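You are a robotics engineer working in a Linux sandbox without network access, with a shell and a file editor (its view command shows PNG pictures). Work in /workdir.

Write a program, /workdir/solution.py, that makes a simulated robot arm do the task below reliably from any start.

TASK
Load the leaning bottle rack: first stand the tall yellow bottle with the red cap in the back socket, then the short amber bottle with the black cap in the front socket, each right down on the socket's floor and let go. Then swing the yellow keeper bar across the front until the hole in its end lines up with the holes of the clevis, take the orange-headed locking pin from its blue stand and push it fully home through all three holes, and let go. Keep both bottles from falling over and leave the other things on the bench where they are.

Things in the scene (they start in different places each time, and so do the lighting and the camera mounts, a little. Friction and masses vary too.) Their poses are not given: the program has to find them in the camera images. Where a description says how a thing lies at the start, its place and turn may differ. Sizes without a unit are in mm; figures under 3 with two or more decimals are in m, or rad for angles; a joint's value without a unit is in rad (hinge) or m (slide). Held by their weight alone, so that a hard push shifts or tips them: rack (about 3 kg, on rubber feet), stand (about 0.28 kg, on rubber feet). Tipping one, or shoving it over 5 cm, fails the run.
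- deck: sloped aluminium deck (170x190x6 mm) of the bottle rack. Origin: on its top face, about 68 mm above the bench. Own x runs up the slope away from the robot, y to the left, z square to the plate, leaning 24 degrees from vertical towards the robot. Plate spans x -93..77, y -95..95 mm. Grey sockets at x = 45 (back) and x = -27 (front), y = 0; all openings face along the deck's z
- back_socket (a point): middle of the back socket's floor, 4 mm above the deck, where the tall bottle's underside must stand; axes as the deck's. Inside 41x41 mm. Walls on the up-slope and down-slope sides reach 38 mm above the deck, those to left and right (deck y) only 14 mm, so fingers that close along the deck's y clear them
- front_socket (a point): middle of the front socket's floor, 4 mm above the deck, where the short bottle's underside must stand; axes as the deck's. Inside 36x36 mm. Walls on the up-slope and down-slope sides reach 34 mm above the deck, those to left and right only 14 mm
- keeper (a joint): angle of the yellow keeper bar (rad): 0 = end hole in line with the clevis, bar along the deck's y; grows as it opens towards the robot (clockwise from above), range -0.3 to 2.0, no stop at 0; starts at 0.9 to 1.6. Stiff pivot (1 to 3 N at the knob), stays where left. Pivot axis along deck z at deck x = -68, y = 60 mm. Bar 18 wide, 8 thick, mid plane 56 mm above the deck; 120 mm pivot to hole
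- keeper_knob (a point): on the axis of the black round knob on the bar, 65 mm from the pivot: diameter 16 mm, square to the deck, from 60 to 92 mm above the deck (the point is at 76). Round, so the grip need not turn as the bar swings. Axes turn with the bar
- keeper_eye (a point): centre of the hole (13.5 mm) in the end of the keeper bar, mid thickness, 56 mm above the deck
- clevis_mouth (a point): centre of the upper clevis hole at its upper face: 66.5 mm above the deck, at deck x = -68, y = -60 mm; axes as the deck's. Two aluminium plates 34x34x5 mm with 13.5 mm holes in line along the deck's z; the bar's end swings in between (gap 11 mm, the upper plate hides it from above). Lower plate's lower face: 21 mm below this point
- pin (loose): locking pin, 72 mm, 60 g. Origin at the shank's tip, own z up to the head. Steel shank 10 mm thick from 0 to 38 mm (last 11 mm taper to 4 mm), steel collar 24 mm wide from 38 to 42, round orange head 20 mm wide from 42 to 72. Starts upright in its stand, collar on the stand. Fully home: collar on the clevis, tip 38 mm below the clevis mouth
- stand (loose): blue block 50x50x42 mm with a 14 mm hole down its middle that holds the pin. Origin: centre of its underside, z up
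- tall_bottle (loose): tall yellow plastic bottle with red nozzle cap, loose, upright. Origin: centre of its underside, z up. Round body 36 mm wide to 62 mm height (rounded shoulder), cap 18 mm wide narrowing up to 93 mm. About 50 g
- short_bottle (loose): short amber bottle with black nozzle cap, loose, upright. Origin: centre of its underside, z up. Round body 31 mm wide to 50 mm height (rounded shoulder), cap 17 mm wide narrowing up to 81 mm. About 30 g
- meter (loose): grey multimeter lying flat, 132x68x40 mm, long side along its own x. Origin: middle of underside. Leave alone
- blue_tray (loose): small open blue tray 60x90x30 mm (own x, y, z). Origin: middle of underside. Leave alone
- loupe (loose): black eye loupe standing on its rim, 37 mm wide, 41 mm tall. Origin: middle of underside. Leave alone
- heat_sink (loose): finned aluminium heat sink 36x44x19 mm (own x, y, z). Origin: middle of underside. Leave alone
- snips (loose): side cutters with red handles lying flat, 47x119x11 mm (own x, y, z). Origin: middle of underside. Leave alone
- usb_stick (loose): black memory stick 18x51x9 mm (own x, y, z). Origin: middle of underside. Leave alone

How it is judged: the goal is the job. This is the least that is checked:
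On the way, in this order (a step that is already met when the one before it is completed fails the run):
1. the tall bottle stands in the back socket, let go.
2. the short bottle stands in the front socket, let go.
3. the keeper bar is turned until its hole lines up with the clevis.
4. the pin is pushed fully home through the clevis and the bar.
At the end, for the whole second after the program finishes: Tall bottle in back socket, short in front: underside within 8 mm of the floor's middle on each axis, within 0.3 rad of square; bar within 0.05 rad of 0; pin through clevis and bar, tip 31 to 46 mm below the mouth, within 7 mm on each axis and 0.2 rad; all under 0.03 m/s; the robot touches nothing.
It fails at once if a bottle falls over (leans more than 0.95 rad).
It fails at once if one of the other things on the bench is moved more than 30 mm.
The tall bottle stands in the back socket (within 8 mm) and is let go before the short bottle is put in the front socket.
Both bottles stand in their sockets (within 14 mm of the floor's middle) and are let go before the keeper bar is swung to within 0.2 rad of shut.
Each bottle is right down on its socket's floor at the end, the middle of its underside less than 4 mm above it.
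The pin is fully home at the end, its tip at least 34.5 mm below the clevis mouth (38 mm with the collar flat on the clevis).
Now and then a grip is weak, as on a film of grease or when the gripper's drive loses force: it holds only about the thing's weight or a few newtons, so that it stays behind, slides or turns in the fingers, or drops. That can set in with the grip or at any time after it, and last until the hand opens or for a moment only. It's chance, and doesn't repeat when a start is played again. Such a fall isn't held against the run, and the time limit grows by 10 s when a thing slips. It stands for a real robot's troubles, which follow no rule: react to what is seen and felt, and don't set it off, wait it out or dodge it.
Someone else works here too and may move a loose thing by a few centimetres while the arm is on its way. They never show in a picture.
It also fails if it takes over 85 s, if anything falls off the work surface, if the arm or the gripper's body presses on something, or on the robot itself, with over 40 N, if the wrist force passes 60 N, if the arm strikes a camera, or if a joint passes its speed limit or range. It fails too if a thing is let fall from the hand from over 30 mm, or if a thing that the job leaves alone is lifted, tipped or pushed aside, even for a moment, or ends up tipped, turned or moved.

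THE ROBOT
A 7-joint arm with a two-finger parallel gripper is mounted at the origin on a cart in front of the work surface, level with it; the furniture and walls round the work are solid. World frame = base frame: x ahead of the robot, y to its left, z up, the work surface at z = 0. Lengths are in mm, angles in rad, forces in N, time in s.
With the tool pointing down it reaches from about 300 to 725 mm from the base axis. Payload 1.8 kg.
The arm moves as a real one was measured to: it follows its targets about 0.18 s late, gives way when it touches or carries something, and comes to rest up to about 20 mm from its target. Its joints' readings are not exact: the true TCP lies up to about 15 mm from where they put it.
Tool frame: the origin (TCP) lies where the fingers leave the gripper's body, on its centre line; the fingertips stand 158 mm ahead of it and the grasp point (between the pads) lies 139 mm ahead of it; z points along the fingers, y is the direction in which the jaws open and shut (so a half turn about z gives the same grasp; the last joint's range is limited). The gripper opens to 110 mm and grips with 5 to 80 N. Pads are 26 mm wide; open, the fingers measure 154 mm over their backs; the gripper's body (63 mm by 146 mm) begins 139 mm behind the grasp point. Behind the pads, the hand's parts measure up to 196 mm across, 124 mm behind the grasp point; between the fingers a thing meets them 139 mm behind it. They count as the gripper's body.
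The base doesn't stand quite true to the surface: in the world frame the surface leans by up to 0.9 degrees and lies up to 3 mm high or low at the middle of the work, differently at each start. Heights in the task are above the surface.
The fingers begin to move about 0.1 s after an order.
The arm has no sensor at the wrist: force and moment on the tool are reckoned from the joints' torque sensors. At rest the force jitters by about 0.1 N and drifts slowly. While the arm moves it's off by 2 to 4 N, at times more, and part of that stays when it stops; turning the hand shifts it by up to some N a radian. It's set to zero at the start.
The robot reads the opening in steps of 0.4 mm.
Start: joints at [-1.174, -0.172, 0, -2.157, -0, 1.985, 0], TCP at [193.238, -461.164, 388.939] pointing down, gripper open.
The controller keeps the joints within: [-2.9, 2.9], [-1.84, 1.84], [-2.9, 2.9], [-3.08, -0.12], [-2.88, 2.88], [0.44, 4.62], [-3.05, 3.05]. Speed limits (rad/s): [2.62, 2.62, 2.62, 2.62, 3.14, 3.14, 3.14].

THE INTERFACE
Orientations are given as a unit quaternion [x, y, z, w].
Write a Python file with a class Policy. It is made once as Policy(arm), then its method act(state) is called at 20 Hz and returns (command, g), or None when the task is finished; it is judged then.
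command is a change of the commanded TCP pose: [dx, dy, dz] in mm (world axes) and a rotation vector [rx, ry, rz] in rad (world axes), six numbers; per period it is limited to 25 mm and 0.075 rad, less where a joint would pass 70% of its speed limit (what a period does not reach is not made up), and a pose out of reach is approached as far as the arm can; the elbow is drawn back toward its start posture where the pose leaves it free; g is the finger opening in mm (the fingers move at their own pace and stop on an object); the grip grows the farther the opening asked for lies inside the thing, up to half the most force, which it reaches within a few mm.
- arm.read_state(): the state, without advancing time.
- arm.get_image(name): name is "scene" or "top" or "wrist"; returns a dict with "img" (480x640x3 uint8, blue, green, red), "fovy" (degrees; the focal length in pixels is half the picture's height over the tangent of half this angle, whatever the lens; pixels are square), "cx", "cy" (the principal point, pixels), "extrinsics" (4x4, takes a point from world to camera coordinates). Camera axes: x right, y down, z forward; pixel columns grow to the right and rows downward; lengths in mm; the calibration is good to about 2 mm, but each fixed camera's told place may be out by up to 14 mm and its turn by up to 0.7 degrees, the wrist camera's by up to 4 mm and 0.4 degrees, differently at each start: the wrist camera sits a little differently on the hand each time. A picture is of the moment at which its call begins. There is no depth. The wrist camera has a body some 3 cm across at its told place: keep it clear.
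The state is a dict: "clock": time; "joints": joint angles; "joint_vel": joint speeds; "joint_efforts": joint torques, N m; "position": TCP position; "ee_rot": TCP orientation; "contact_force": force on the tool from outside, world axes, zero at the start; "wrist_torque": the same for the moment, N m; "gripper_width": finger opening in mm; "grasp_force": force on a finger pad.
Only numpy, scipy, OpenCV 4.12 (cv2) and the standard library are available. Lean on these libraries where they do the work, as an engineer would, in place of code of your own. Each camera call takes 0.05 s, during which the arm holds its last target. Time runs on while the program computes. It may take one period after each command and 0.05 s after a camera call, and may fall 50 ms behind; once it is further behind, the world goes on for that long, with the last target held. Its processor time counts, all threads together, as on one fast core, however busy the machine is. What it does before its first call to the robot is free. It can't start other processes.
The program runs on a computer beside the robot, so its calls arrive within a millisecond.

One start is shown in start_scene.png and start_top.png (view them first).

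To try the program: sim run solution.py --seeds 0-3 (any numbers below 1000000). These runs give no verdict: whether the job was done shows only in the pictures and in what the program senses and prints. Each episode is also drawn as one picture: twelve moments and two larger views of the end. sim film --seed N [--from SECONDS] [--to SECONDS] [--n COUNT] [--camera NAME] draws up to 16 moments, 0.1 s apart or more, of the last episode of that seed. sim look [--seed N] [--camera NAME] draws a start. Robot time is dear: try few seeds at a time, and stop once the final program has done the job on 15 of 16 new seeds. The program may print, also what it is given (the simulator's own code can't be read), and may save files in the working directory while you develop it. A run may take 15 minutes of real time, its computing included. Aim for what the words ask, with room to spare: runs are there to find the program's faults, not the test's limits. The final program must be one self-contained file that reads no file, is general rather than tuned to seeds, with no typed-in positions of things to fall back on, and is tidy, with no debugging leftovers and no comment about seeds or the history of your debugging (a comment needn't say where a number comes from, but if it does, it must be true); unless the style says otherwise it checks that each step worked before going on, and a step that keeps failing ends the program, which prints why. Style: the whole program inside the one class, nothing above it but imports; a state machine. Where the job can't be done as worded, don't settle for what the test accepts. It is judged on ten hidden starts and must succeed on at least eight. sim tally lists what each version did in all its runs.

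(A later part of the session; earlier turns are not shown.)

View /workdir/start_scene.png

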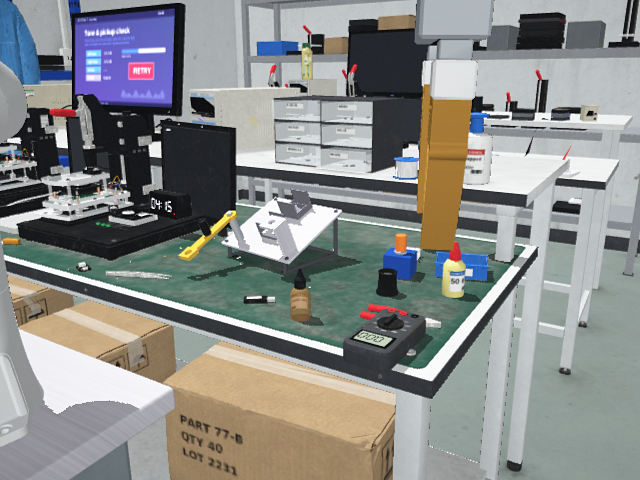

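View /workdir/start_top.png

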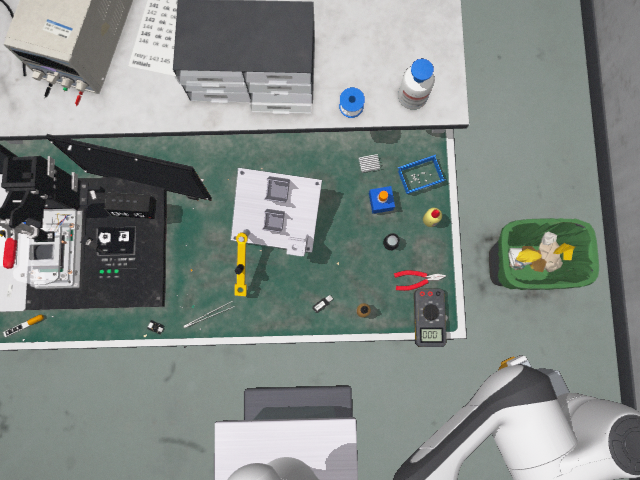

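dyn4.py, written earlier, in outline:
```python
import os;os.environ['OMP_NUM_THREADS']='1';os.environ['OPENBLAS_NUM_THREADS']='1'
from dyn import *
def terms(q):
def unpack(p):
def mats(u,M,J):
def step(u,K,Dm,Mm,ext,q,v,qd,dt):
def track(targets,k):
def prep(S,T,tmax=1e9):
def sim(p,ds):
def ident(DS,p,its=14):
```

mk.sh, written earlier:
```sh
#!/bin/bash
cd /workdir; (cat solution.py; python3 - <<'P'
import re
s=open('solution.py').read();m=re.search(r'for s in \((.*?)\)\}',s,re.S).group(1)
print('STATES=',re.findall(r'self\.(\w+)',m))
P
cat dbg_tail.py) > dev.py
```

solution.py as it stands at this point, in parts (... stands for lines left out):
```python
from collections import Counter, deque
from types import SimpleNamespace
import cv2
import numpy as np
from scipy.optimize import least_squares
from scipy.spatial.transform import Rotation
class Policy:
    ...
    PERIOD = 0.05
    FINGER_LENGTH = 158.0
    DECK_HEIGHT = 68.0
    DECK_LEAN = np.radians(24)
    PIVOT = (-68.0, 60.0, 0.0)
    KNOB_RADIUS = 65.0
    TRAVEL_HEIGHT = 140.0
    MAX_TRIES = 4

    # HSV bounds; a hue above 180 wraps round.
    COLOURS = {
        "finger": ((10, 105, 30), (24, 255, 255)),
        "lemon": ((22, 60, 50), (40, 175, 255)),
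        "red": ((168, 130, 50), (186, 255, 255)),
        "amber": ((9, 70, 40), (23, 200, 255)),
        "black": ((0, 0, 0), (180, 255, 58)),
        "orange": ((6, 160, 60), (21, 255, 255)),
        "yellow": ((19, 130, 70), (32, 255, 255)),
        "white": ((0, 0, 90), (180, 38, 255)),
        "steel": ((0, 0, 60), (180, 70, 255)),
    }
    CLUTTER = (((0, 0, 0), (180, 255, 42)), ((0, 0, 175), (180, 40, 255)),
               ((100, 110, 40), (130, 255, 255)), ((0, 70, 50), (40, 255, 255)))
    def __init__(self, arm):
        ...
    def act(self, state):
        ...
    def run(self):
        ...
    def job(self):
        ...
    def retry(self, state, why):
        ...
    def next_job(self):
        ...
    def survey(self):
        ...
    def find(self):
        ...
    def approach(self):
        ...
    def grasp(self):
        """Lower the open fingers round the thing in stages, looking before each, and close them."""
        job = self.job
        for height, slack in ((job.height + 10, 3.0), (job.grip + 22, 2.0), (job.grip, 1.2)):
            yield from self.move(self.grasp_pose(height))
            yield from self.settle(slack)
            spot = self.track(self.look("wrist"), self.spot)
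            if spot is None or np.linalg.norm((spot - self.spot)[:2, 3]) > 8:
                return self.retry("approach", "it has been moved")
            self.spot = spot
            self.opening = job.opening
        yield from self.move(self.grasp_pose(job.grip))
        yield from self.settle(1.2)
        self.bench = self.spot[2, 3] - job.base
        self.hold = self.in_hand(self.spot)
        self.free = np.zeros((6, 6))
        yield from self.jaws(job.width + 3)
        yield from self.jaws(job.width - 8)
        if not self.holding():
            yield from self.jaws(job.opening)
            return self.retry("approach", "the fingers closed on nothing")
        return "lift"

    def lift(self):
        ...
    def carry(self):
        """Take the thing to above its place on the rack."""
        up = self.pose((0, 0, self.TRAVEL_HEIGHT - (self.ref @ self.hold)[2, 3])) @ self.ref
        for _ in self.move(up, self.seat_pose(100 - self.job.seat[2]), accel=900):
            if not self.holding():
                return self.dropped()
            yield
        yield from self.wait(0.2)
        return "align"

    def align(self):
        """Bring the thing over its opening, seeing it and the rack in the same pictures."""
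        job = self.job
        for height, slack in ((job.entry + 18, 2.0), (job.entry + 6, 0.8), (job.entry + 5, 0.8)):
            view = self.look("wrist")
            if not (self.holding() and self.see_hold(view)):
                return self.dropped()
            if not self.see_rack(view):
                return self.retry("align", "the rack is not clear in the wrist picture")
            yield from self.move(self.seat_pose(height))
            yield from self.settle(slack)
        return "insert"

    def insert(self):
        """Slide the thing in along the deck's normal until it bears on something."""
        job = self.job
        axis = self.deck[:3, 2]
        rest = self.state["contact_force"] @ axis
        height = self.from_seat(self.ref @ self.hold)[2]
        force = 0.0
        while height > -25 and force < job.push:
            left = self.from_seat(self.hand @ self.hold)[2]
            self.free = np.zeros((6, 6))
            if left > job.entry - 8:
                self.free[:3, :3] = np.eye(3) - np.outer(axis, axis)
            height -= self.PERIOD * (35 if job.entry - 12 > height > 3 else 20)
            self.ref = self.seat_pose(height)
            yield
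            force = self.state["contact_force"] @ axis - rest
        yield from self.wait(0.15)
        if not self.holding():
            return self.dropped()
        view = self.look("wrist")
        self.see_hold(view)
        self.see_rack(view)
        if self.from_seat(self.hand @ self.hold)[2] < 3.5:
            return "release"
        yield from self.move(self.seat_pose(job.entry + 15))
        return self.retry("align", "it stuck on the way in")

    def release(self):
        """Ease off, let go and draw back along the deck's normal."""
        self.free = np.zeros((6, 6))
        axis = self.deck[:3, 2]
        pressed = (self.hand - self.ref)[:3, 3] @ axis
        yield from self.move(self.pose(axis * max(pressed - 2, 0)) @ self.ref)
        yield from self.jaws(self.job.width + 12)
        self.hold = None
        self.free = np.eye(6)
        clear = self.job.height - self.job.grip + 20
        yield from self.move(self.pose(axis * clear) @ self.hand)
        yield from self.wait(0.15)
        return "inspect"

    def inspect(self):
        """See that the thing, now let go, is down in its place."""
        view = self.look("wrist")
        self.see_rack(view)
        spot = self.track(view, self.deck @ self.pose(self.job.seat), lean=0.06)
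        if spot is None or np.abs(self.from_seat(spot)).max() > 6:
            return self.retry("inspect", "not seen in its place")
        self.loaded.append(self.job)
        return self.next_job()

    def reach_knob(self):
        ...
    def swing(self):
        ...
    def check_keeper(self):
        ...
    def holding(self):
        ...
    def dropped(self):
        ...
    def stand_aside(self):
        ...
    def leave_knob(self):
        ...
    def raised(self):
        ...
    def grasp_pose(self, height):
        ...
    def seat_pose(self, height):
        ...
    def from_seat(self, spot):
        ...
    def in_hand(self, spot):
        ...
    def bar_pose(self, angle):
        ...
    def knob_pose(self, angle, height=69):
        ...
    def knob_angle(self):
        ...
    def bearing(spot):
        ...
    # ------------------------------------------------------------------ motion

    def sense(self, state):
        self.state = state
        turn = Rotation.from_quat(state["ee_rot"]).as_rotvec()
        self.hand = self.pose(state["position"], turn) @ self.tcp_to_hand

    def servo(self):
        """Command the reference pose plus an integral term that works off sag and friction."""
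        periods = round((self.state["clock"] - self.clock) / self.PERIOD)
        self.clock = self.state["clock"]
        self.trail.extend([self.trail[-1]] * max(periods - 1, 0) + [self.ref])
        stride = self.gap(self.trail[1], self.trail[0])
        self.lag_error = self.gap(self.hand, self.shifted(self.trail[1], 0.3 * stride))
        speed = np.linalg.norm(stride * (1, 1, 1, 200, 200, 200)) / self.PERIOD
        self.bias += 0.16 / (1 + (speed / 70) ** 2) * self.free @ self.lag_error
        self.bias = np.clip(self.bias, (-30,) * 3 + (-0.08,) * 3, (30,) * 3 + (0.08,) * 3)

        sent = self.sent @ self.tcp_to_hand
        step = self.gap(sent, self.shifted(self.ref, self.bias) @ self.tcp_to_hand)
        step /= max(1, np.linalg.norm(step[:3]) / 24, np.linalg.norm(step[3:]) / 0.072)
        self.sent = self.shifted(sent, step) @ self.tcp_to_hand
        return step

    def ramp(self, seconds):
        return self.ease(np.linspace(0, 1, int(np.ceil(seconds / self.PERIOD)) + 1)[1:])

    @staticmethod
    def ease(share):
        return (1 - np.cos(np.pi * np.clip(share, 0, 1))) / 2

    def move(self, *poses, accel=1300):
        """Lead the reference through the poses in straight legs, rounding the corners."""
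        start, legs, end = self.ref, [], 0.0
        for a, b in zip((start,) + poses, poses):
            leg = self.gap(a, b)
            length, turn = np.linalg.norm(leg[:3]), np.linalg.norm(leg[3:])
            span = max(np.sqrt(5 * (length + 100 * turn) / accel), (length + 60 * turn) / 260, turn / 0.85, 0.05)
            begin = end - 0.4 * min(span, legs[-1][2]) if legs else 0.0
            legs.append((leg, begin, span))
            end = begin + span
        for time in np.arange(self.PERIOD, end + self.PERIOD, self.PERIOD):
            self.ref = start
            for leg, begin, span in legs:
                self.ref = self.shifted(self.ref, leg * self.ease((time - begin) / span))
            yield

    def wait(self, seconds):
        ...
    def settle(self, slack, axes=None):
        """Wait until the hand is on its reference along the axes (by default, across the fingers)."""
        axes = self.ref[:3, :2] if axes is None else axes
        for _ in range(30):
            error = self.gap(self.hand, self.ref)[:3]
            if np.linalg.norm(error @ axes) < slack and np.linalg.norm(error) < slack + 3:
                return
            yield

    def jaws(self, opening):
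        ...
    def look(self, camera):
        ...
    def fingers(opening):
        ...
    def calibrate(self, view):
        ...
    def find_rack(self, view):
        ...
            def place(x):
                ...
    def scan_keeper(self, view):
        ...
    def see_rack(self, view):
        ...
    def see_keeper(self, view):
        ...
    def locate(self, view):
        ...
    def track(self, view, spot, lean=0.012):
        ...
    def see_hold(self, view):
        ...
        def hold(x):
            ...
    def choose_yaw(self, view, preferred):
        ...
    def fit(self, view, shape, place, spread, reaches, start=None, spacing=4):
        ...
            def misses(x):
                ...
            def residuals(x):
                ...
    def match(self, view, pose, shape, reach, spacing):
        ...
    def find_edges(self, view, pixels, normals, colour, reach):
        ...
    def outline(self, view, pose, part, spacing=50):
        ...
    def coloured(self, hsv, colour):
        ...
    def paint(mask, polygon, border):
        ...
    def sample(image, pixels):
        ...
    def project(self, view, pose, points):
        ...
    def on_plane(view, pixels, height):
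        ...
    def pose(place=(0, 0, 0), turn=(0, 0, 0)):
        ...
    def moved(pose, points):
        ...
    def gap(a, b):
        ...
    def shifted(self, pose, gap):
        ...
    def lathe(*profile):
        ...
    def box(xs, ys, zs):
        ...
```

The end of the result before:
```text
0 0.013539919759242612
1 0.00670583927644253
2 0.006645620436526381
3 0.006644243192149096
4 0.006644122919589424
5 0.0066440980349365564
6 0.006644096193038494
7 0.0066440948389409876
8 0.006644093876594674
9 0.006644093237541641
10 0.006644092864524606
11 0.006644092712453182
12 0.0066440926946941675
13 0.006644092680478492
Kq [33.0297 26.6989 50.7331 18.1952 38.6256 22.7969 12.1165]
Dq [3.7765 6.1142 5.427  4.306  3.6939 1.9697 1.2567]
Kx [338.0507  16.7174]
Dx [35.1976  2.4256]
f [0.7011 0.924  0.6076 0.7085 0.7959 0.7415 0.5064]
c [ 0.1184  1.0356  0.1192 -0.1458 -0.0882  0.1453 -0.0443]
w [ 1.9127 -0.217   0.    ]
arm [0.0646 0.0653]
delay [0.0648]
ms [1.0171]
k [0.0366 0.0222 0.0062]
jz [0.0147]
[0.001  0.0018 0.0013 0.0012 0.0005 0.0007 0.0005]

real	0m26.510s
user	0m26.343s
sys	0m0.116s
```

```bash
cd /workdir; python3 - <<'E'
s=open('solution.py').read()
a=s.index('    def servo(self):');b=s.index('    def ramp(self')
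s=s[:a]+'''    def jacobians(self):
        """Jacobians of the flange (m, rad) and of the hand (mm, rad) at the present joints."""
        frame, frames = np.eye(4), []
        for (offset, rise, twist), angle in zip(self.LINKS, self.state["joints"]):
            frame = frame @ self.pose((offset, 0, 0), (twist * np.pi / 2, 0, 0)) @ self.pose((0, 0, rise), (0, 0, angle))
            frames.append(frame)
        axes, origins = np.array(frames)[:, :3, 2], np.array(frames)[:, :3, 3]
        flange = origins[-1] + self.FLANGE * axes[-1]
        return (np.c_[np.cross(axes, flange - origins) / 1000, axes].T,
                np.c_[np.cross(axes, self.hand[:3, 3] - origins), axes].T)

    def servo(self):
        """Command the reference pose, led by what the arm's springs need to beat damping and friction."""
        periods = round((self.state["clock"] - self.clock) / self.PERIOD)
        self.clock = self.state["clock"]
        self.trail.extend([self.trail[-1]] * max(periods - 1, 0) + [self.ref])
        stride = self.gap(self.trail[-2], self.ref)
        self.lag_error = self.gap(self.hand, self.trail[-4])
        error = self.free @ self.lag_error

        flange, hand = self.jacobians()
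        stiffness = np.diag(self.JOINT_STIFFNESS) + flange.T * self.TOOL_STIFFNESS @ flange
        damping = np.diag(self.JOINT_DAMPING) + flange.T * self.TOOL_DAMPING @ flange
        inverse = np.linalg.pinv(hand)
        elbow = (np.eye(7) - inverse @ hand) @ (self.ELBOW_PULL * self.state["joints"])
        speeds = inverse @ (stride / self.PERIOD + self.KP * error) - elbow
        torques = damping @ speeds + self.KF * np.array(self.JOINT_FRICTION) * np.tanh(speeds / self.V0)
        pace = np.linalg.norm(stride * (1, 1, 1, 200, 200, 200)) / self.PERIOD
        self.bias += self.KI * self.PERIOD / (1 + (pace / 70) ** 2) * error
        self.bias = np.clip(self.bias, (-30,) * 3 + (-0.08,) * 3, (30,) * 3 + (0.08,) * 3)
        lead = hand @ np.linalg.solve(stiffness, torques) - self.KL * stride + self.bias

        sent = self.sent @ self.tcp_to_hand
        step = self.gap(sent, self.shifted(self.ref, lead) @ self.tcp_to_hand)
        step /= max(1, np.linalg.norm(step[:3]) / 24, np.linalg.norm(step[3:]) / 0.072,
                    np.abs(inverse @ step).max() / 0.075)
        self.sent = self.shifted(sent, step) @ self.tcp_to_hand
        return step

'''+s[b:]
s=s.replace('''    # HSV bounds''','''    # The arm: links as (offset, rise, quarter turns of twist), and its impedance and friction
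    # in SI units, fitted to recorded motions.
    LINKS = ((0, 333, 0), (0, 0, -1), (0, 316, 1), (82.5, 0, 1), (-82.5, 384, -1), (0, 0, 1), (88, 0, 1))
    FLANGE = 107.0
    JOINT_STIFFNESS = (33, 27, 50, 18, 38, 23, 12)
    JOINT_DAMPING = (3.8, 6.1, 5.4, 4.3, 3.7, 2.0, 1.25)
    JOINT_FRICTION = (0.7, 0.92, 0.6, 0.7, 0.8, 0.74, 0.5)
    TOOL_STIFFNESS = (340, 340, 340, 16.5, 16.5, 16.5)
    TOOL_DAMPING = (35, 35, 35, 2.4, 2.4, 2.4)
    ELBOW_PULL = (0, 0, 0.73, 0, 0.44, 0, 0)
    KP, KI, KF, V0, KL = 3.0, 3.0, 0.85, 0.01, 0.7

    # HSV bounds''')
open('solution.py','w').write(s)
E
cat > plant.py <<'E'
from dyn4 import *
from multiprocessing import Pool
import itertools,sys
pm=np.load('d/jm.npy')
def run(args):
    gains,fs,seed=args
    rng=np.random.default_rng(seed);u=unpack(pm.copy()[None]);u['f']*=fs*rng.uniform(.85,1.15,7);u['Dq']*=rng.uniform(.9,1.1,7)
    pol=Policy(None)
    for k,v in gains.items(): setattr(pol,k,v)
    rec=[];tag=['']
    def script():
        s=pol;deck=s.pose((640,10,68),(0,0,-.1))@s.pose(turn=(0,-s.DECK_LEAN,0))
        def mv(n,*p,**k):
            tag[0]=n;yield from s.move(*p,**k)
        def st(sl):
            tag[0]='settle';yield from s.wait(.15);yield from s.settle(sl);tag[0]='rest';yield from s.wait(.1);yield 'pic'
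        for xy,yaw,seat in(((595,-240),-.7,(45,0)),((420,-180),.2,(-68,-60))):
            yield from mv('fly',s.raised(),s.pose((*xy,140),(0,0,yaw)));yield from s.wait(.2);yield 'pic'
            xy=np.add(xy,(5,-10))
            yield from mv('fly',s.pose((*xy,105),(0,0,yaw)));yield from st(2)
            yield from mv('line',s.pose((*xy,45),(0,0,yaw)));yield from st(1.5)
            yield from mv('line',s.pose((*xy,25),(0,0,yaw)));yield from st(1)
            yield from mv('line',s.pose((*xy,40),(0,0,yaw)));yield 'pic'
            yield from mv('fly',s.raised(),deck@s.pose((*seat,125)));yield from s.wait(.2);yield 'pic'
            seat=np.add(seat,(3,-6))
            yield from mv('fly',deck@s.pose((*seat,80)));yield from st(1.5)
            yield from mv('line',deck@s.pose((*seat,68)));yield from st(.8)
            tag[0]='insert'
            for h in np.arange(68,28,-1.5): s.ref=deck@s.pose((*seat,h));yield
            yield from s.wait(.5)
            yield from mv('line',deck@s.pose((*seat,115)));yield from s.wait(.2)
    g=script();pol.machine=(rec.append(0) or None for _ in ())
    pic=[False]
    def mach():
        for r in g:
            if r=='pic': pic[0]=True;continue
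            yield
    pol.machine=mach()
    q=q0.copy()[None];v=q*0;qd=q0.copy();Tc=fk(q0)[0];U=[qd,qd,qd];t=0
    def adv():
        nonlocal q,v,t
        m=mats(u,*terms(q[0]))
        for s in range(4):
            x=len(U)-2+(s+1)/4-u['delay'][0,0]/.05;a=int(x);fr=x-a
            q,v=step(u,*m,q,v,(U[a]*(1-fr)+U[a+1]*fr)[None],.0125)
        t+=.05
    for i in range(20): U.append(qd);adv()
    t=0;E={}
    while 1:
        T=fk(q[0])[0];st=dict(clock=t,joints=q[0],joint_vel=v[0],position=T[:3,3],ee_rot=R.from_matrix(T[:3,:3]).as_quat())
        pol.state=st
        if pol.ref is None: pol.sense(st);pol.ref=pol.sent=pol.hand;from collections import deque;pol.trail=deque([pol.hand]*6,maxlen=6)
        pol.sense(st)
        try: next(pol.machine)
        except StopIteration: break
        if pic[0]: pic[0]=False;U.append(qd);adv()
        c=pol.servo();Tc=P.shifted(Tc,c)
        for it in range(2):
            C,J=fk(qd);J=J*W[:,None];Jp=np.linalg.pinv(J);k=u['k'][0]
            qd=qd+Jp@(P.gap(C,Tc)*W)+((np.eye(7)-Jp@J)@((q0-qd)*np.array([0,k[2],k[0],k[2],k[1],0,0])) if it==0 else 0)
        U.append(qd);adv();e=pol.ref[:3,:3].T@pol.lag_error[:3];E.setdefault(tag[0],[]).append(e);rec.append((t,*e,np.abs(v).max()))
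    lat=lambda k:np.linalg.norm(np.array(E[k])[:,:2],axis=1)
    return np.array([lat('fly').max(),lat('line').max(),lat('insert').max(),lat('rest').max(),len(E['settle'])*.05,np.abs(np.array(E['line'])[:,2]).max(),np.array(rec)[:,4].max()]),np.array(rec)
if __name__=='__main__':
    grid=eval(sys.argv[1]);G=[dict(zip(grid,c)) for c in itertools.product(*grid.values())];np.set_printoptions(precision=1)
    with Pool(4) as pool: r=pool.map(run,[(g,fs,i) for g in G for i,fs in enumerate((.7,1,1.3))])
    print('fly line insert rest settle zline vmax')
    for i,g in enumerate(G): print(g,*[x[0] for x in r[3*i:3*i+3]])
    plot([[x[1][:,1],x[1][:,2],x[1][:,3]] for x in r[:1]],'v.png',r[0][1][:,0])
E
time python3 plant.py "dict(KP=[1.5,3,5],KI=[1.5,3],KF=[.7,.9],V0=[.004,.012])"
```

```text
fly line insert rest settle zline vmax
{'KP': 1.5, 'KI': 1.5, 'KF': 0.7, 'V0': 0.004} [10.2  5.6  1.8  2.1  3.7 16.2  1.1] [11.7  9.6  1.4  2.3  7.2 13.9  1.1] [12.3 11.1  1.3  1.9 11.4 13.3  1.1]
{'KP': 1.5, 'KI': 1.5, 'KF': 0.7, 'V0': 0.012} [10.6  5.7  1.1  2.   5.2 16.3  1.1] [12.1  9.7  2.5  2.1  7.3 13.6  1.1] [12.4 11.1  2.4  2.5  9.6 13.1  1.1]
{'KP': 1.5, 'KI': 1.5, 'KF': 0.9, 'V0': 0.004} [10.4  4.   2.7  1.8  3.4 17.4  1.1] [12.3  8.   1.6  1.6  4.2 14.7  1.1] [12.3  9.1  1.8  2.4  9.1 14.3  1.1]
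{'KP': 1.5, 'KI': 1.5, 'KF': 0.9, 'V0': 0.012} [10.6  4.1  2.3  2.   3.7 17.4  1.1] [12.4  8.   3.   1.7  7.  14.9  1.1] [12.2  9.   3.3  3.2  9.4 14.4  1.1]
{'KP': 1.5, 'KI': 3, 'KF': 0.7, 'V0': 0.004} [10.3  6.1  2.7  2.3  5.  16.6  1.1] [12.  10.1  1.4  2.3  5.6 14.4  1.1] [12.1 11.6  1.5  2.   7.4 13.9  1.1]
{'KP': 1.5, 'KI': 3, 'KF': 0.7, 'V0': 0.012} [10.6  6.2  1.5  2.5  5.6 16.6  1.1] [11.8 10.2  2.5  2.2  7.4 14.2  1.1] [12.2 11.6  2.   2.   8.4 13.7  1.1]
{'KP': 1.5, 'KI': 3, 'KF': 0.9, 'V0': 0.004} [10.4  4.6  2.7  2.3  3.1 17.8  1.1] [12.2  8.4  2.8  1.7  3.3 15.   1.1] [12.2  9.4  2.9  1.9  7.5 14.7  1.1]
{'KP': 1.5, 'KI': 3, 'KF': 0.9, 'V0': 0.012} [10.8  4.8  3.3  2.3  3.3 17.8  1.1] [12.4  8.2  3.   2.4  4.  15.1  1.1] [12.2  9.4  2.9  3.   6.  14.7  1.1]
{'KP': 3, 'KI': 1.5, 'KF': 0.7, 'V0': 0.004} [ 9.6  5.4  2.2  2.1  3.9 17.   1.1] [11.2  8.8  1.5  2.3  5.8 15.   1.1] [11.7  9.9  1.4  1.9 11.2 14.7  1.1]
{'KP': 3, 'KI': 1.5, 'KF': 0.7, 'V0': 0.012} [ 9.9  5.4  2.2  1.9  4.6 16.9  1.1] [11.2  9.   1.9  2.5  6.4 14.9  1.1] [11.7 10.2  1.6  2.6 10.8 14.5  1.1]
{'KP': 3, 'KI': 1.5, 'KF': 0.9, 'V0': 0.004} [ 9.8  4.1  3.4  1.8  3.5 17.4  1.1] [11.8  7.2  1.6  2.   3.8 16.1  1.1] [10.8  8.7  1.6  2.9  7.  15.8  1.1]
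{'KP': 3, 'KI': 1.5, 'KF': 0.9, 'V0': 0.012} [10.   4.1  3.   1.8  3.5 17.6  1.1] [11.9  7.3  1.6  2.   3.9 16.1  1.1] [11.1  8.9  2.5  2.3 10.1 15.8  1.1]
{'KP': 3, 'KI': 3, 'KF': 0.7, 'V0': 0.004} [ 9.7  5.6  2.6  2.8  4.3 17.3  1.1] [11.   9.5  2.   2.7  6.  15.5  1.1] [11.3 10.4  1.7  2.   7.1 15.2  1.1]
{'KP': 3, 'KI': 3, 'KF': 0.7, 'V0': 0.012} [ 9.8  5.8  2.5  2.6  5.  17.3  1.1] [11.3  9.7  1.7  2.7  6.2 15.3  1.1] [10.9 10.5  2.6  3.1  7.9 14.9  1.1]
{'KP': 3, 'KI': 3, 'KF': 0.9, 'V0': 0.004} [ 9.7  4.3  3.7  2.5  3.4 17.7  1.1] [11.6  7.8  1.7  2.3  4.7 16.5  1.1] [10.9  9.2  1.7  1.8  6.7 16.3  1.1]
{'KP': 3, 'KI': 3, 'KF': 0.9, 'V0': 0.012} [ 9.9  4.7  2.8  2.   3.9 17.9  1.1] [11.8  8.   2.   2.3  4.4 16.5  1.1] [11.1  9.2  1.9  2.8  6.8 16.1  1.1]
{'KP': 5, 'KI': 1.5, 'KF': 0.7, 'V0': 0.004} [ 9.1  5.2  2.   2.6  4.4 17.6  1.1] [10.6  7.7  2.6  2.7  5.2 16.8  1.1] [10.7  8.9  1.1  2.   7.  16.6  1.1]
{'KP': 5, 'KI': 1.5, 'KF': 0.7, 'V0': 0.012} [ 9.7  5.2  2.6  2.2  4.  17.6  1.1] [10.8  7.9  2.6  2.8  5.2 16.8  1.1] [10.8  9.3  1.5  1.9  9.2 16.7  1.1]
{'KP': 5, 'KI': 1.5, 'KF': 0.9, 'V0': 0.004} [ 9.6  4.   3.1  2.4  5.  18.1  1.1] [10.9  6.4  2.3  2.4  4.2 17.3  1.1] [10.4  7.7  1.4  1.9  5.9 17.3  1.1]
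{'KP': 5, 'KI': 1.5, 'KF': 0.9, 'V0': 0.012} [ 9.7  3.9  2.7  2.5  4.4 18.1  1.1] [11.3  6.5  2.4  2.1  4.4 17.3  1.1] [10.5  7.7  1.5  3.3  5.3 17.1  1.1]
{'KP': 5, 'KI': 3, 'KF': 0.7, 'V0': 0.004} [ 9.2  5.2  2.1  2.   6.4 17.9  1.1] [10.4  8.   1.7  2.1  6.6 17.2  1.1] [10.5  9.3  1.4  2.4  6.6 17.   1.1]
{'KP': 5, 'KI': 3, 'KF': 0.7, 'V0': 0.012} [ 9.8  5.3  1.9  2.6  6.4 18.   1.1] [10.8  8.4  1.6  2.2  6.1 17.   1.1] [10.6  9.5  1.6  2.3  6.7 16.9  1.1]
{'KP': 5, 'KI': 3, 'KF': 0.9, 'V0': 0.004} [ 9.7  4.2  3.3  3.   7.  18.2  1.1] [10.9  6.6  3.2  2.   5.1 17.6  1.1] [10.2  7.9  3.3  2.3  7.2 17.6  1.1]
{'KP': 5, 'KI': 3, 'KF': 0.9, 'V0': 0.012} [ 9.6  4.1  3.1  2.7  5.7 18.3  1.1] [11.2  6.9  1.6  2.1  5.8 17.5  1.1] [10.8  8.1  1.4  3.   6.4 17.4  1.1]

real	0m31.193s
user	1m51.405s
sys	0m0.157s
```

```bash
cd /workdir; python3 - <<'E'
s=open('solution.py').read()
a=s.index('    def jacobians(self):');b=s.index('    def ramp(self')
s=s[:a]+'''    def dynamics(self):
        """The hand's Jacobian, and the arm's stiffness, damping and inertia at the present joints."""
        frame, frames = np.eye(4), []
        for (offset, rise, twist), angle in zip(self.LINKS, self.state["joints"]):
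            frame = frame @ self.pose((offset, 0, 0), (twist * np.pi / 2, 0, 0)) @ self.pose((0, 0, rise), (0, 0, angle))
            frames.append(frame)
        axes, origins = np.array(frames)[:, :3, 2], np.array(frames)[:, :3, 3]
        flange = np.c_[np.cross(axes, origins[-1] + self.FLANGE * axes[-1] - origins) / 1000, axes].T
        inertia = 0.1 * np.eye(7)
        for link, (mass, centre) in self.MASSES.items():
            levers = np.cross(axes, self.moved(frames[link], np.array(centre)) - origins) / 1000
            levers[link + 1:] = 0
            inertia += mass * levers @ levers.T
        return (np.c_[np.cross(axes, self.hand[:3, 3] - origins), axes].T,
                np.diag(self.JOINT_STIFFNESS) + flange.T * self.TOOL_STIFFNESS @ flange,
                np.diag(self.JOINT_DAMPING) + flange.T * self.TOOL_DAMPING @ flange, inertia)

    def servo(self):
        """Command the reference pose, led by what the arm's springs need to make it follow."""
        periods = round((self.state["clock"] - self.clock) / self.PERIOD)
        self.clock = self.state["clock"]
        self.trail.extend([self.trail[-1]] * max(periods - 1, 0) + [self.ref])
        strides = np.array([self.gap(self.trail[i - 1], self.trail[i]) for i in range(-4, 0)]) / self.PERIOD
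        self.lag_error = self.gap(self.hand, self.trail[-4]) - self.KL * self.PERIOD * strides[0]
        error = self.free @ self.lag_error

        jacobian, stiffness, damping, inertia = self.dynamics()
        inverse = np.linalg.pinv(jacobian)
        elbow = (np.eye(7) - inverse @ jacobian) @ (self.ELBOW_PULL * self.state["joints"])
        drag = self.free @ (strides[:2].mean(0) - jacobian @ self.state["joint_vel"])
        speeds = inverse @ (strides[2:].mean(0) + self.KP * error) - elbow
        torques = (damping @ (speeds + self.KD * inverse @ drag) + self.KM * inertia @ inverse @ (strides[3] - strides[2]) / self.PERIOD
                   + self.KF * np.array(self.JOINT_FRICTION) * np.tanh(speeds / self.V0))
        pace = np.linalg.norm(strides[1] * (1, 1, 1, 200, 200, 200))
        self.bias += self.KI * self.PERIOD / (1 + (pace / 70) ** 2) * error
        self.bias = np.clip(self.bias, (-30,) * 3 + (-0.08,) * 3, (30,) * 3 + (0.08,) * 3)
        goal = self.shifted(self.trail[-2], jacobian @ np.linalg.solve(stiffness, torques) + self.bias)

        sent = self.sent @ self.tcp_to_hand
        step = self.gap(sent, goal @ self.tcp_to_hand)
        step /= max(1, np.linalg.norm(step[:3]) / 24, np.linalg.norm(step[3:]) / 0.072,
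                    np.abs(inverse @ self.gap(self.sent, goal)).max() / 0.085)
        self.sent = self.shifted(sent, step) @ self.tcp_to_hand
        return step

'''+s[b:]
s=s.replace('''    KP, KI, KF, V0, KL = 3.0, 3.0, 0.85, 0.01, 0.7
''','''    MASSES = {2: (3.2, (28, 39, -67)), 3: (3.6, (-53, 104, 27)), 4: (2.9, (30, 10, -20)), 6: (2.1, (0, 0, 125))}
    KP, KI, KF, V0, KL, KM, KD = 3.0, 2.0, 0.9, 0.005, 0.3, 1.0, 0.0
''')
s=s.replace('''        return (1 - np.cos(np.pi * np.clip(share, 0, 1))) / 2''','''        share = np.clip(share, 0, 1)
        return share ** 3 * (10 - 15 * share + 6 * share ** 2)''')
s=s.replace("np.sqrt(5 * (length + 100 * turn) / accel), (length + 60 * turn) / 260, turn / 0.85, 0.05)","np.sqrt(5.8 * (length + 100 * turn) / accel), (length + 60 * turn) / 220, turn / 0.75, 0.15)").replace('accel=1300','accel=1000').replace('accel=900','accel=800')
open('solution.py','w').write(s)
E
time python3 plant.py "dict(KP=[1.5,3.5],KI=[1.,2.5],KF=[.9],V0=[.005],KD=[0,.3],KL=[0,.3])"
```

View /workdir/v.png

```text
fly line insert rest settle zline vmax
{'KP': 1.5, 'KI': 1.0, 'KF': 0.9, 'V0': 0.005, 'KD': 0, 'KL': 0} [3.6 2.9 1.5 1.4 1.7 3.2 1. ] [4.4 4.4 0.7 1.5 2.4 3.1 1. ] [5.2 6.2 0.9 1.9 5.8 4.2 0.9]
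{'KP': 1.5, 'KI': 1.0, 'KF': 0.9, 'V0': 0.005, 'KD': 0, 'KL': 0.3} [7.9 2.9 1.4 1.4 1.7 5.1 1. ] [6.9 4.4 0.6 1.5 2.9 1.4 0.9] [6.8 6.2 0.8 2.  4.  1.5 0.9]
{'KP': 1.5, 'KI': 1.0, 'KF': 0.9, 'V0': 0.005, 'KD': 0.3, 'KL': 0} [3.4 2.6 1.3 1.4 1.6 2.8 1. ] [4.  3.9 1.1 1.4 4.2 2.6 1. ] [5.1 5.8 1.1 2.  5.4 3.6 1. ]
{'KP': 1.5, 'KI': 1.0, 'KF': 0.9, 'V0': 0.005, 'KD': 0.3, 'KL': 0.3} [8.1 2.6 1.2 1.4 1.6 5.1 1. ] [6.7 3.8 1.1 1.4 3.7 1.8 1. ] [6.3 5.7 1.1 2.  5.1 1.7 1. ]
{'KP': 1.5, 'KI': 2.5, 'KF': 0.9, 'V0': 0.005, 'KD': 0, 'KL': 0} [3.2 2.8 1.3 1.2 1.9 3.3 1. ] [4.4 4.6 0.7 1.4 2.  3.1 0.9] [4.9 6.3 0.7 1.9 2.5 4.2 0.9]
{'KP': 1.5, 'KI': 2.5, 'KF': 0.9, 'V0': 0.005, 'KD': 0, 'KL': 0.3} [7.  2.8 1.3 1.2 1.8 4.8 1. ] [7.2 4.6 0.6 1.4 2.1 1.3 0.9] [7.  6.3 0.6 2.  2.8 1.8 0.9]
{'KP': 1.5, 'KI': 2.5, 'KF': 0.9, 'V0': 0.005, 'KD': 0.3, 'KL': 0} [3.1 2.6 1.  1.5 1.5 2.9 1. ] [4.  4.  0.7 1.3 1.8 2.6 0.9] [4.7 5.8 0.7 1.9 2.6 3.6 0.9]
{'KP': 1.5, 'KI': 2.5, 'KF': 0.9, 'V0': 0.005, 'KD': 0.3, 'KL': 0.3} [7.3 2.7 1.1 1.1 1.6 5.  1. ] [7.2 4.  0.7 1.4 1.8 1.6 0.9] [7.  5.8 0.7 1.8 3.4 2.1 0.9]
{'KP': 3.5, 'KI': 1.0, 'KF': 0.9, 'V0': 0.005, 'KD': 0, 'KL': 0} [3.  2.6 2.1 1.4 1.7 2.8 1. ] [4.1 3.9 0.8 1.4 2.1 3.4 1. ] [4.8 5.4 0.8 1.8 2.4 3.9 1. ]
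{'KP': 3.5, 'KI': 1.0, 'KF': 0.9, 'V0': 0.005, 'KD': 0, 'KL': 0.3} [6.5 2.3 1.7 1.4 1.9 4.5 1. ] [6.3 3.9 0.7 1.4 1.9 1.5 0.9] [6.2 5.3 0.6 1.9 2.4 1.3 0.9]
{'KP': 3.5, 'KI': 1.0, 'KF': 0.9, 'V0': 0.005, 'KD': 0.3, 'KL': 0} [2.9 2.2 1.5 1.3 1.6 2.3 1. ] [3.9 3.5 0.8 1.4 2.5 2.8 1. ] [4.6 5.1 0.8 2.  2.1 3.3 0.9]
{'KP': 3.5, 'KI': 1.0, 'KF': 0.9, 'V0': 0.005, 'KD': 0.3, 'KL': 0.3} [6.8 2.2 1.2 1.2 1.8 4.5 1. ] [6.2 3.5 0.8 1.2 2.5 1.7 0.9] [6.2 5.  0.7 1.9 2.3 1.8 0.9]
{'KP': 3.5, 'KI': 2.5, 'KF': 0.9, 'V0': 0.005, 'KD': 0, 'KL': 0} [3.1 3.2 2.2 1.5 1.8 2.9 1. ] [4.1 4.2 1.  1.4 1.7 3.7 1. ] [4.5 5.6 0.7 1.8 2.  3.9 0.9]
{'KP': 3.5, 'KI': 2.5, 'KF': 0.9, 'V0': 0.005, 'KD': 0, 'KL': 0.3} [6.1 2.7 1.3 1.4 2.2 4.5 1. ] [6.4 4.1 0.6 1.5 1.7 1.2 0.9] [6.1 5.5 0.6 1.9 2.  1.6 0.9]
{'KP': 3.5, 'KI': 2.5, 'KF': 0.9, 'V0': 0.005, 'KD': 0.3, 'KL': 0} [3.  2.5 1.6 1.3 1.7 2.6 1. ] [3.9 3.7 0.8 1.1 1.7 2.9 1. ] [4.3 5.3 0.7 1.9 1.9 3.4 0.9]
{'KP': 3.5, 'KI': 2.5, 'KF': 0.9, 'V0': 0.005, 'KD': 0.3, 'KL': 0.3} [6.4 2.5 1.6 1.4 1.6 4.5 1. ] [6.4 3.7 0.6 1.2 1.7 1.6 0.9] [6.2 5.3 0.7 1.9 2.  2.1 0.9]

real	0m20.236s
user	1m18.468s
sys	0m0.126s
```

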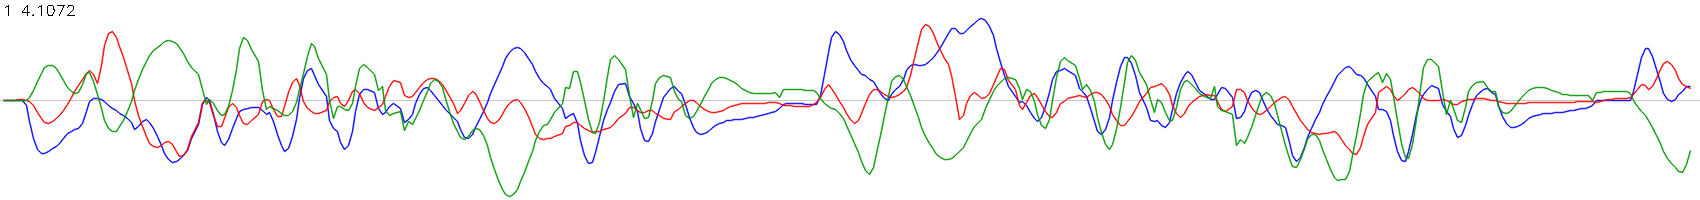

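```bash
cd /workdir; python3 - <<'E'
s=open('solution.py').read()
s=s.replace('''    KP, KI, KF, V0, KL, KM, KD = 3.0, 2.0, 0.9, 0.005, 0.3, 1.0, 0.0
''','''    KP, KI, KD = 3.0, 2.2, 0.3
''')
s=s.replace(" - self.KL * self.PERIOD * strides[0]","").replace("self.KM * ","").replace("self.KF * np.array(self.JOINT_FRICTION) * np.tanh(speeds / self.V0)","0.9 * np.tanh(speeds / 0.005) * self.JOINT_FRICTION")
a=s.index('        rest = self.state["contact_force"] @ axis');b=s.index('        if not self.holding():\n            return self.dropped()\n        view')
s=s[:a]+'''        rest = self.state["contact_force"] @ axis
        self.free[:3, :3] -= np.outer(axis, axis)
        height, speed = self.from_seat(self.ref @ self.hold)[2], 0.0
        while -self.lag_error[:3] @ axis < job.press and self.state["contact_force"] @ axis - rest < 18:
            speed += np.clip((45 if job.entry - 4 > height > 6 else 25) - speed, -10, 10)
            height -= speed * self.PERIOD
            if height < -25:
                break
            self.ref = self.seat_pose(height)
            yield
        yield from self.wait(0.1)
'''+s[b:]
s=s.replace('push=6','press=6').replace('push=12','press=11')
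s=s.replace('''        yield from self.wait(0.15)
        return "inspect"''','''        return "inspect"''').replace('''is down in its place."""
''','''is down in its place."""
        yield from self.wait(0.15)
''')
s=s.replace('''        for _ in range(30):
            error = self.gap''','''        yield from self.wait(0.1)
        for _ in range(30):
            error = self.gap''')
s=s.replace("((job.entry + 18, 2.0), (job.entry + 6, 0.8), (job.entry + 5, 0.8))","((job.entry + 14, 2.0), (job.entry + 7, 1.0))")
open('solution.py','w').write(s)
E
./mk.sh; sim run dev.py --seeds 0; cat d/r0511.txt
```

```text
seed 0: ran (53.33 s, 0.08 s of it while the program computed)
  peaks (forces smoothed over 0.04 s; joint_speed as a share of its limit): {'wrist_N': 20.46, 'joint_speed': 0.44}
  printed:
    tag 0511
    Rack loaded and locked.
seed 0 drawn, picture: /workdir/pics/film_11_0.png
1 run
0.00 > tall bottle survey
0.10 > tall bottle find
0.20   locate (array([ 599.7, -237.2,   -0.1]), array([0., 0., 1.])) [0.71]
0.20 > tall bottle approach
2.80   locate (array([ 595.2, -249.1,    5.9]), array([0., 0., 1.])) [0.92]
2.80 > tall bottle grasp
3.40   track (array([ 594.9, -248.4,    3.1]), array([   0.5,    1.4, -105.1]), '') q0.97
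4.15   track (array([ 595.1, -246.7,    3. ]), array([  0.7,   1.1, -44.7]), '') q0.99
4.70   track (array([ 595.2, -246.2,    3.3]), array([  1.2,   0.2, -23.1]), '') q0.96
5.60 > tall bottle lift
6.10   hold True [  1.2   0.2 -23.4] pitch-1.3 q0.95 1 w32.9 f40.0
6.10 > tall bottle carry
8.45 > tall bottle align
8.45   hold True [  0.6   0.1 -24.5] pitch-1.2 q0.96 1 w32.9 f40.0
8.45   rack True [648.6 -11.7  73.1] q0.95 [ 0.   8.  88.8]
9.15   hold True [  0.7   0.2 -24.3] pitch-1.3 q0.95 1 w32.9 f40.0
9.15   rack True [647.9 -10.8  72.8] q0.99 [-0.8  0.1 47.1]
9.55 > tall bottle insert
11.30   hold True [  0.4   0.2 -24. ] pitch-0.9 q0.73 1 w32.9 f40.0
11.30   rack True [647.3 -10.   72.4] q0.99 [ 1.4 -0.3  0.6]
11.30 > tall bottle release
12.65 > tall bottle inspect
12.80   rack True [648.6 -11.7  72.8] q0.97 
12.80   track (array([684.3, -19.7,  93.4]), array([  -1.6,   -0.7, -117.5]), array([-3.1, -1. , -0.8])) q0.87
12.80 > short bottle find
12.90   locate (array([ 603.7, -330.5,   -0. ]), array([0., 0., 1.])) [0.97, 0.0]
12.90 > short bottle approach
15.00   locate (array([ 596.4, -340.6,   -0.4]), array([0., 0., 1.])) [0.77]
15.00 > short bottle grasp
15.70   track (array([ 596.9, -340.6,    1.1]), array([  0.8,   2.7, -88.9]), '') q0.79
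16.40   track (array([ 597.4, -339.5,    1.7]), array([  0.3,   1.8, -39.4]), '') q0.83
16.95   track (array([ 597.7, -339.1,    2.1]), array([  0.7,   0.8, -18.3]), '') q0.87
17.85 > short bottle lift
18.35   hold True [  0.8   0.3 -19.4] pitch-1.5 q0.89 1 w28.0 f40.0
18.35 > short bottle carry
21.00 > short bottle align
21.00   hold True [  0.4   0.3 -19.8] pitch-1.4 q0.76 1 w28.0 f40.0
21.00   rack True [649.1  -9.6  73.9] q1.00 [-2.2 -1.1 94.8]
21.85   hold True [  0.5   0.2 -19. ] pitch-1.2 q0.66 1 w28.0 f40.0
21.85   rack True [648.6  -8.6  73.3] q0.99 [-0.2  0.2 43.5]
22.25 > short bottle insert
23.95   hold True [  0.2   0.3 -19.1] pitch-1.0 q0.68 1 w28.0 f40.0
23.95   rack True [648.   -8.   72.7] q0.99 [ 1.1 -0.2 -0.5]
23.95 > short bottle release
25.35 > short bottle inspect
25.50   rack True [649.   -9.3  73.6] q1.00 
25.50   track (array([620.2,  -6.2,  62.1]), array([  -1.8,   -0.3, -105.7]), array([-4.1, -2.6, -2.5])) q0.74
25.50 > keeper reach_knob
26.75   rack True [649.1  -5.8  74. ] q0.99 
26.75   keeper True 1.467 q0.83
27.65   rack True [649.   -5.6  73.8] q1.00 
27.65   keeper True 1.467 q0.82
28.85 > keeper swing
33.25   rack True [648.6  -8.2  74.3] q0.96 
35.25   rack True [648.6  -8.3  74.3] q0.95 
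37.25   rack True [648.5  -8.3  74.2] q0.95 
38.10 > keeper check_keeper
40.40   rack True [649.1  -7.4  74.4] q1.00 
40.40   keeper True -0.015 q0.64
40.40 > pin find
40.50   locate (array([ 437.1, -199.7,    4. ]), array([0., 0., 1.])) [0.5, 1.0, 0.38]
40.50 > pin approach
42.15   locate (array([ 431. , -209.5,    1.9]), array([0., 0., 1.])) [0.97]
42.15 > pin grasp
42.90   track (array([ 430.9, -207.8,    3.8]), array([  0.1,   2.2, -78.5]), '') q0.99
43.30   track (array([ 430.9, -207.7,    5. ]), array([ -0.3,   0.2, -69.8]), '') q0.99
43.80   track (array([ 430.9, -207. ,    5.9]), array([ -0.5,   0.6, -47.5]), '') q0.97
44.70 > pin lift
45.20   hold True [ -3.4   0.5 -49.4] pitch2.3 q0.79 1 w17.0 f40.0
45.20 > pin carry
47.35 > pin align
47.35   hold True [ -4.6   0.5 -49.9] pitch3.2 q0.63 1 w17.0 f40.0
47.35   rack True [648.8  -9.2  74. ] q1.00 [-2.8  2.7 70. ]
47.85   hold True [ -4.5   0.5 -50. ] pitch3.1 q0.66 1 w17.0 f40.0
47.85   rack True [648.7  -8.5  74.1] q1.00 [-1.2 -0.7 50.4]
48.40 > pin insert
50.50   hold True [ -7.5   0.7 -50.8] pitch5.3 q0.65 1 w17.0 f40.0
50.50   rack True [648.2  -7.2  73.4] q0.91 [-1.8 -0.5 -1.9]
50.50 > pin release
51.75 > pin inspect
51.90   rack True [648.7  -8.2  73.8] q1.00 
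51.90   track (array([563.2, -51.3,  68.1]), array([-15.8,   3.1, -99.2]), array([-3.2,  1.3, -2.1])) q0.67
```

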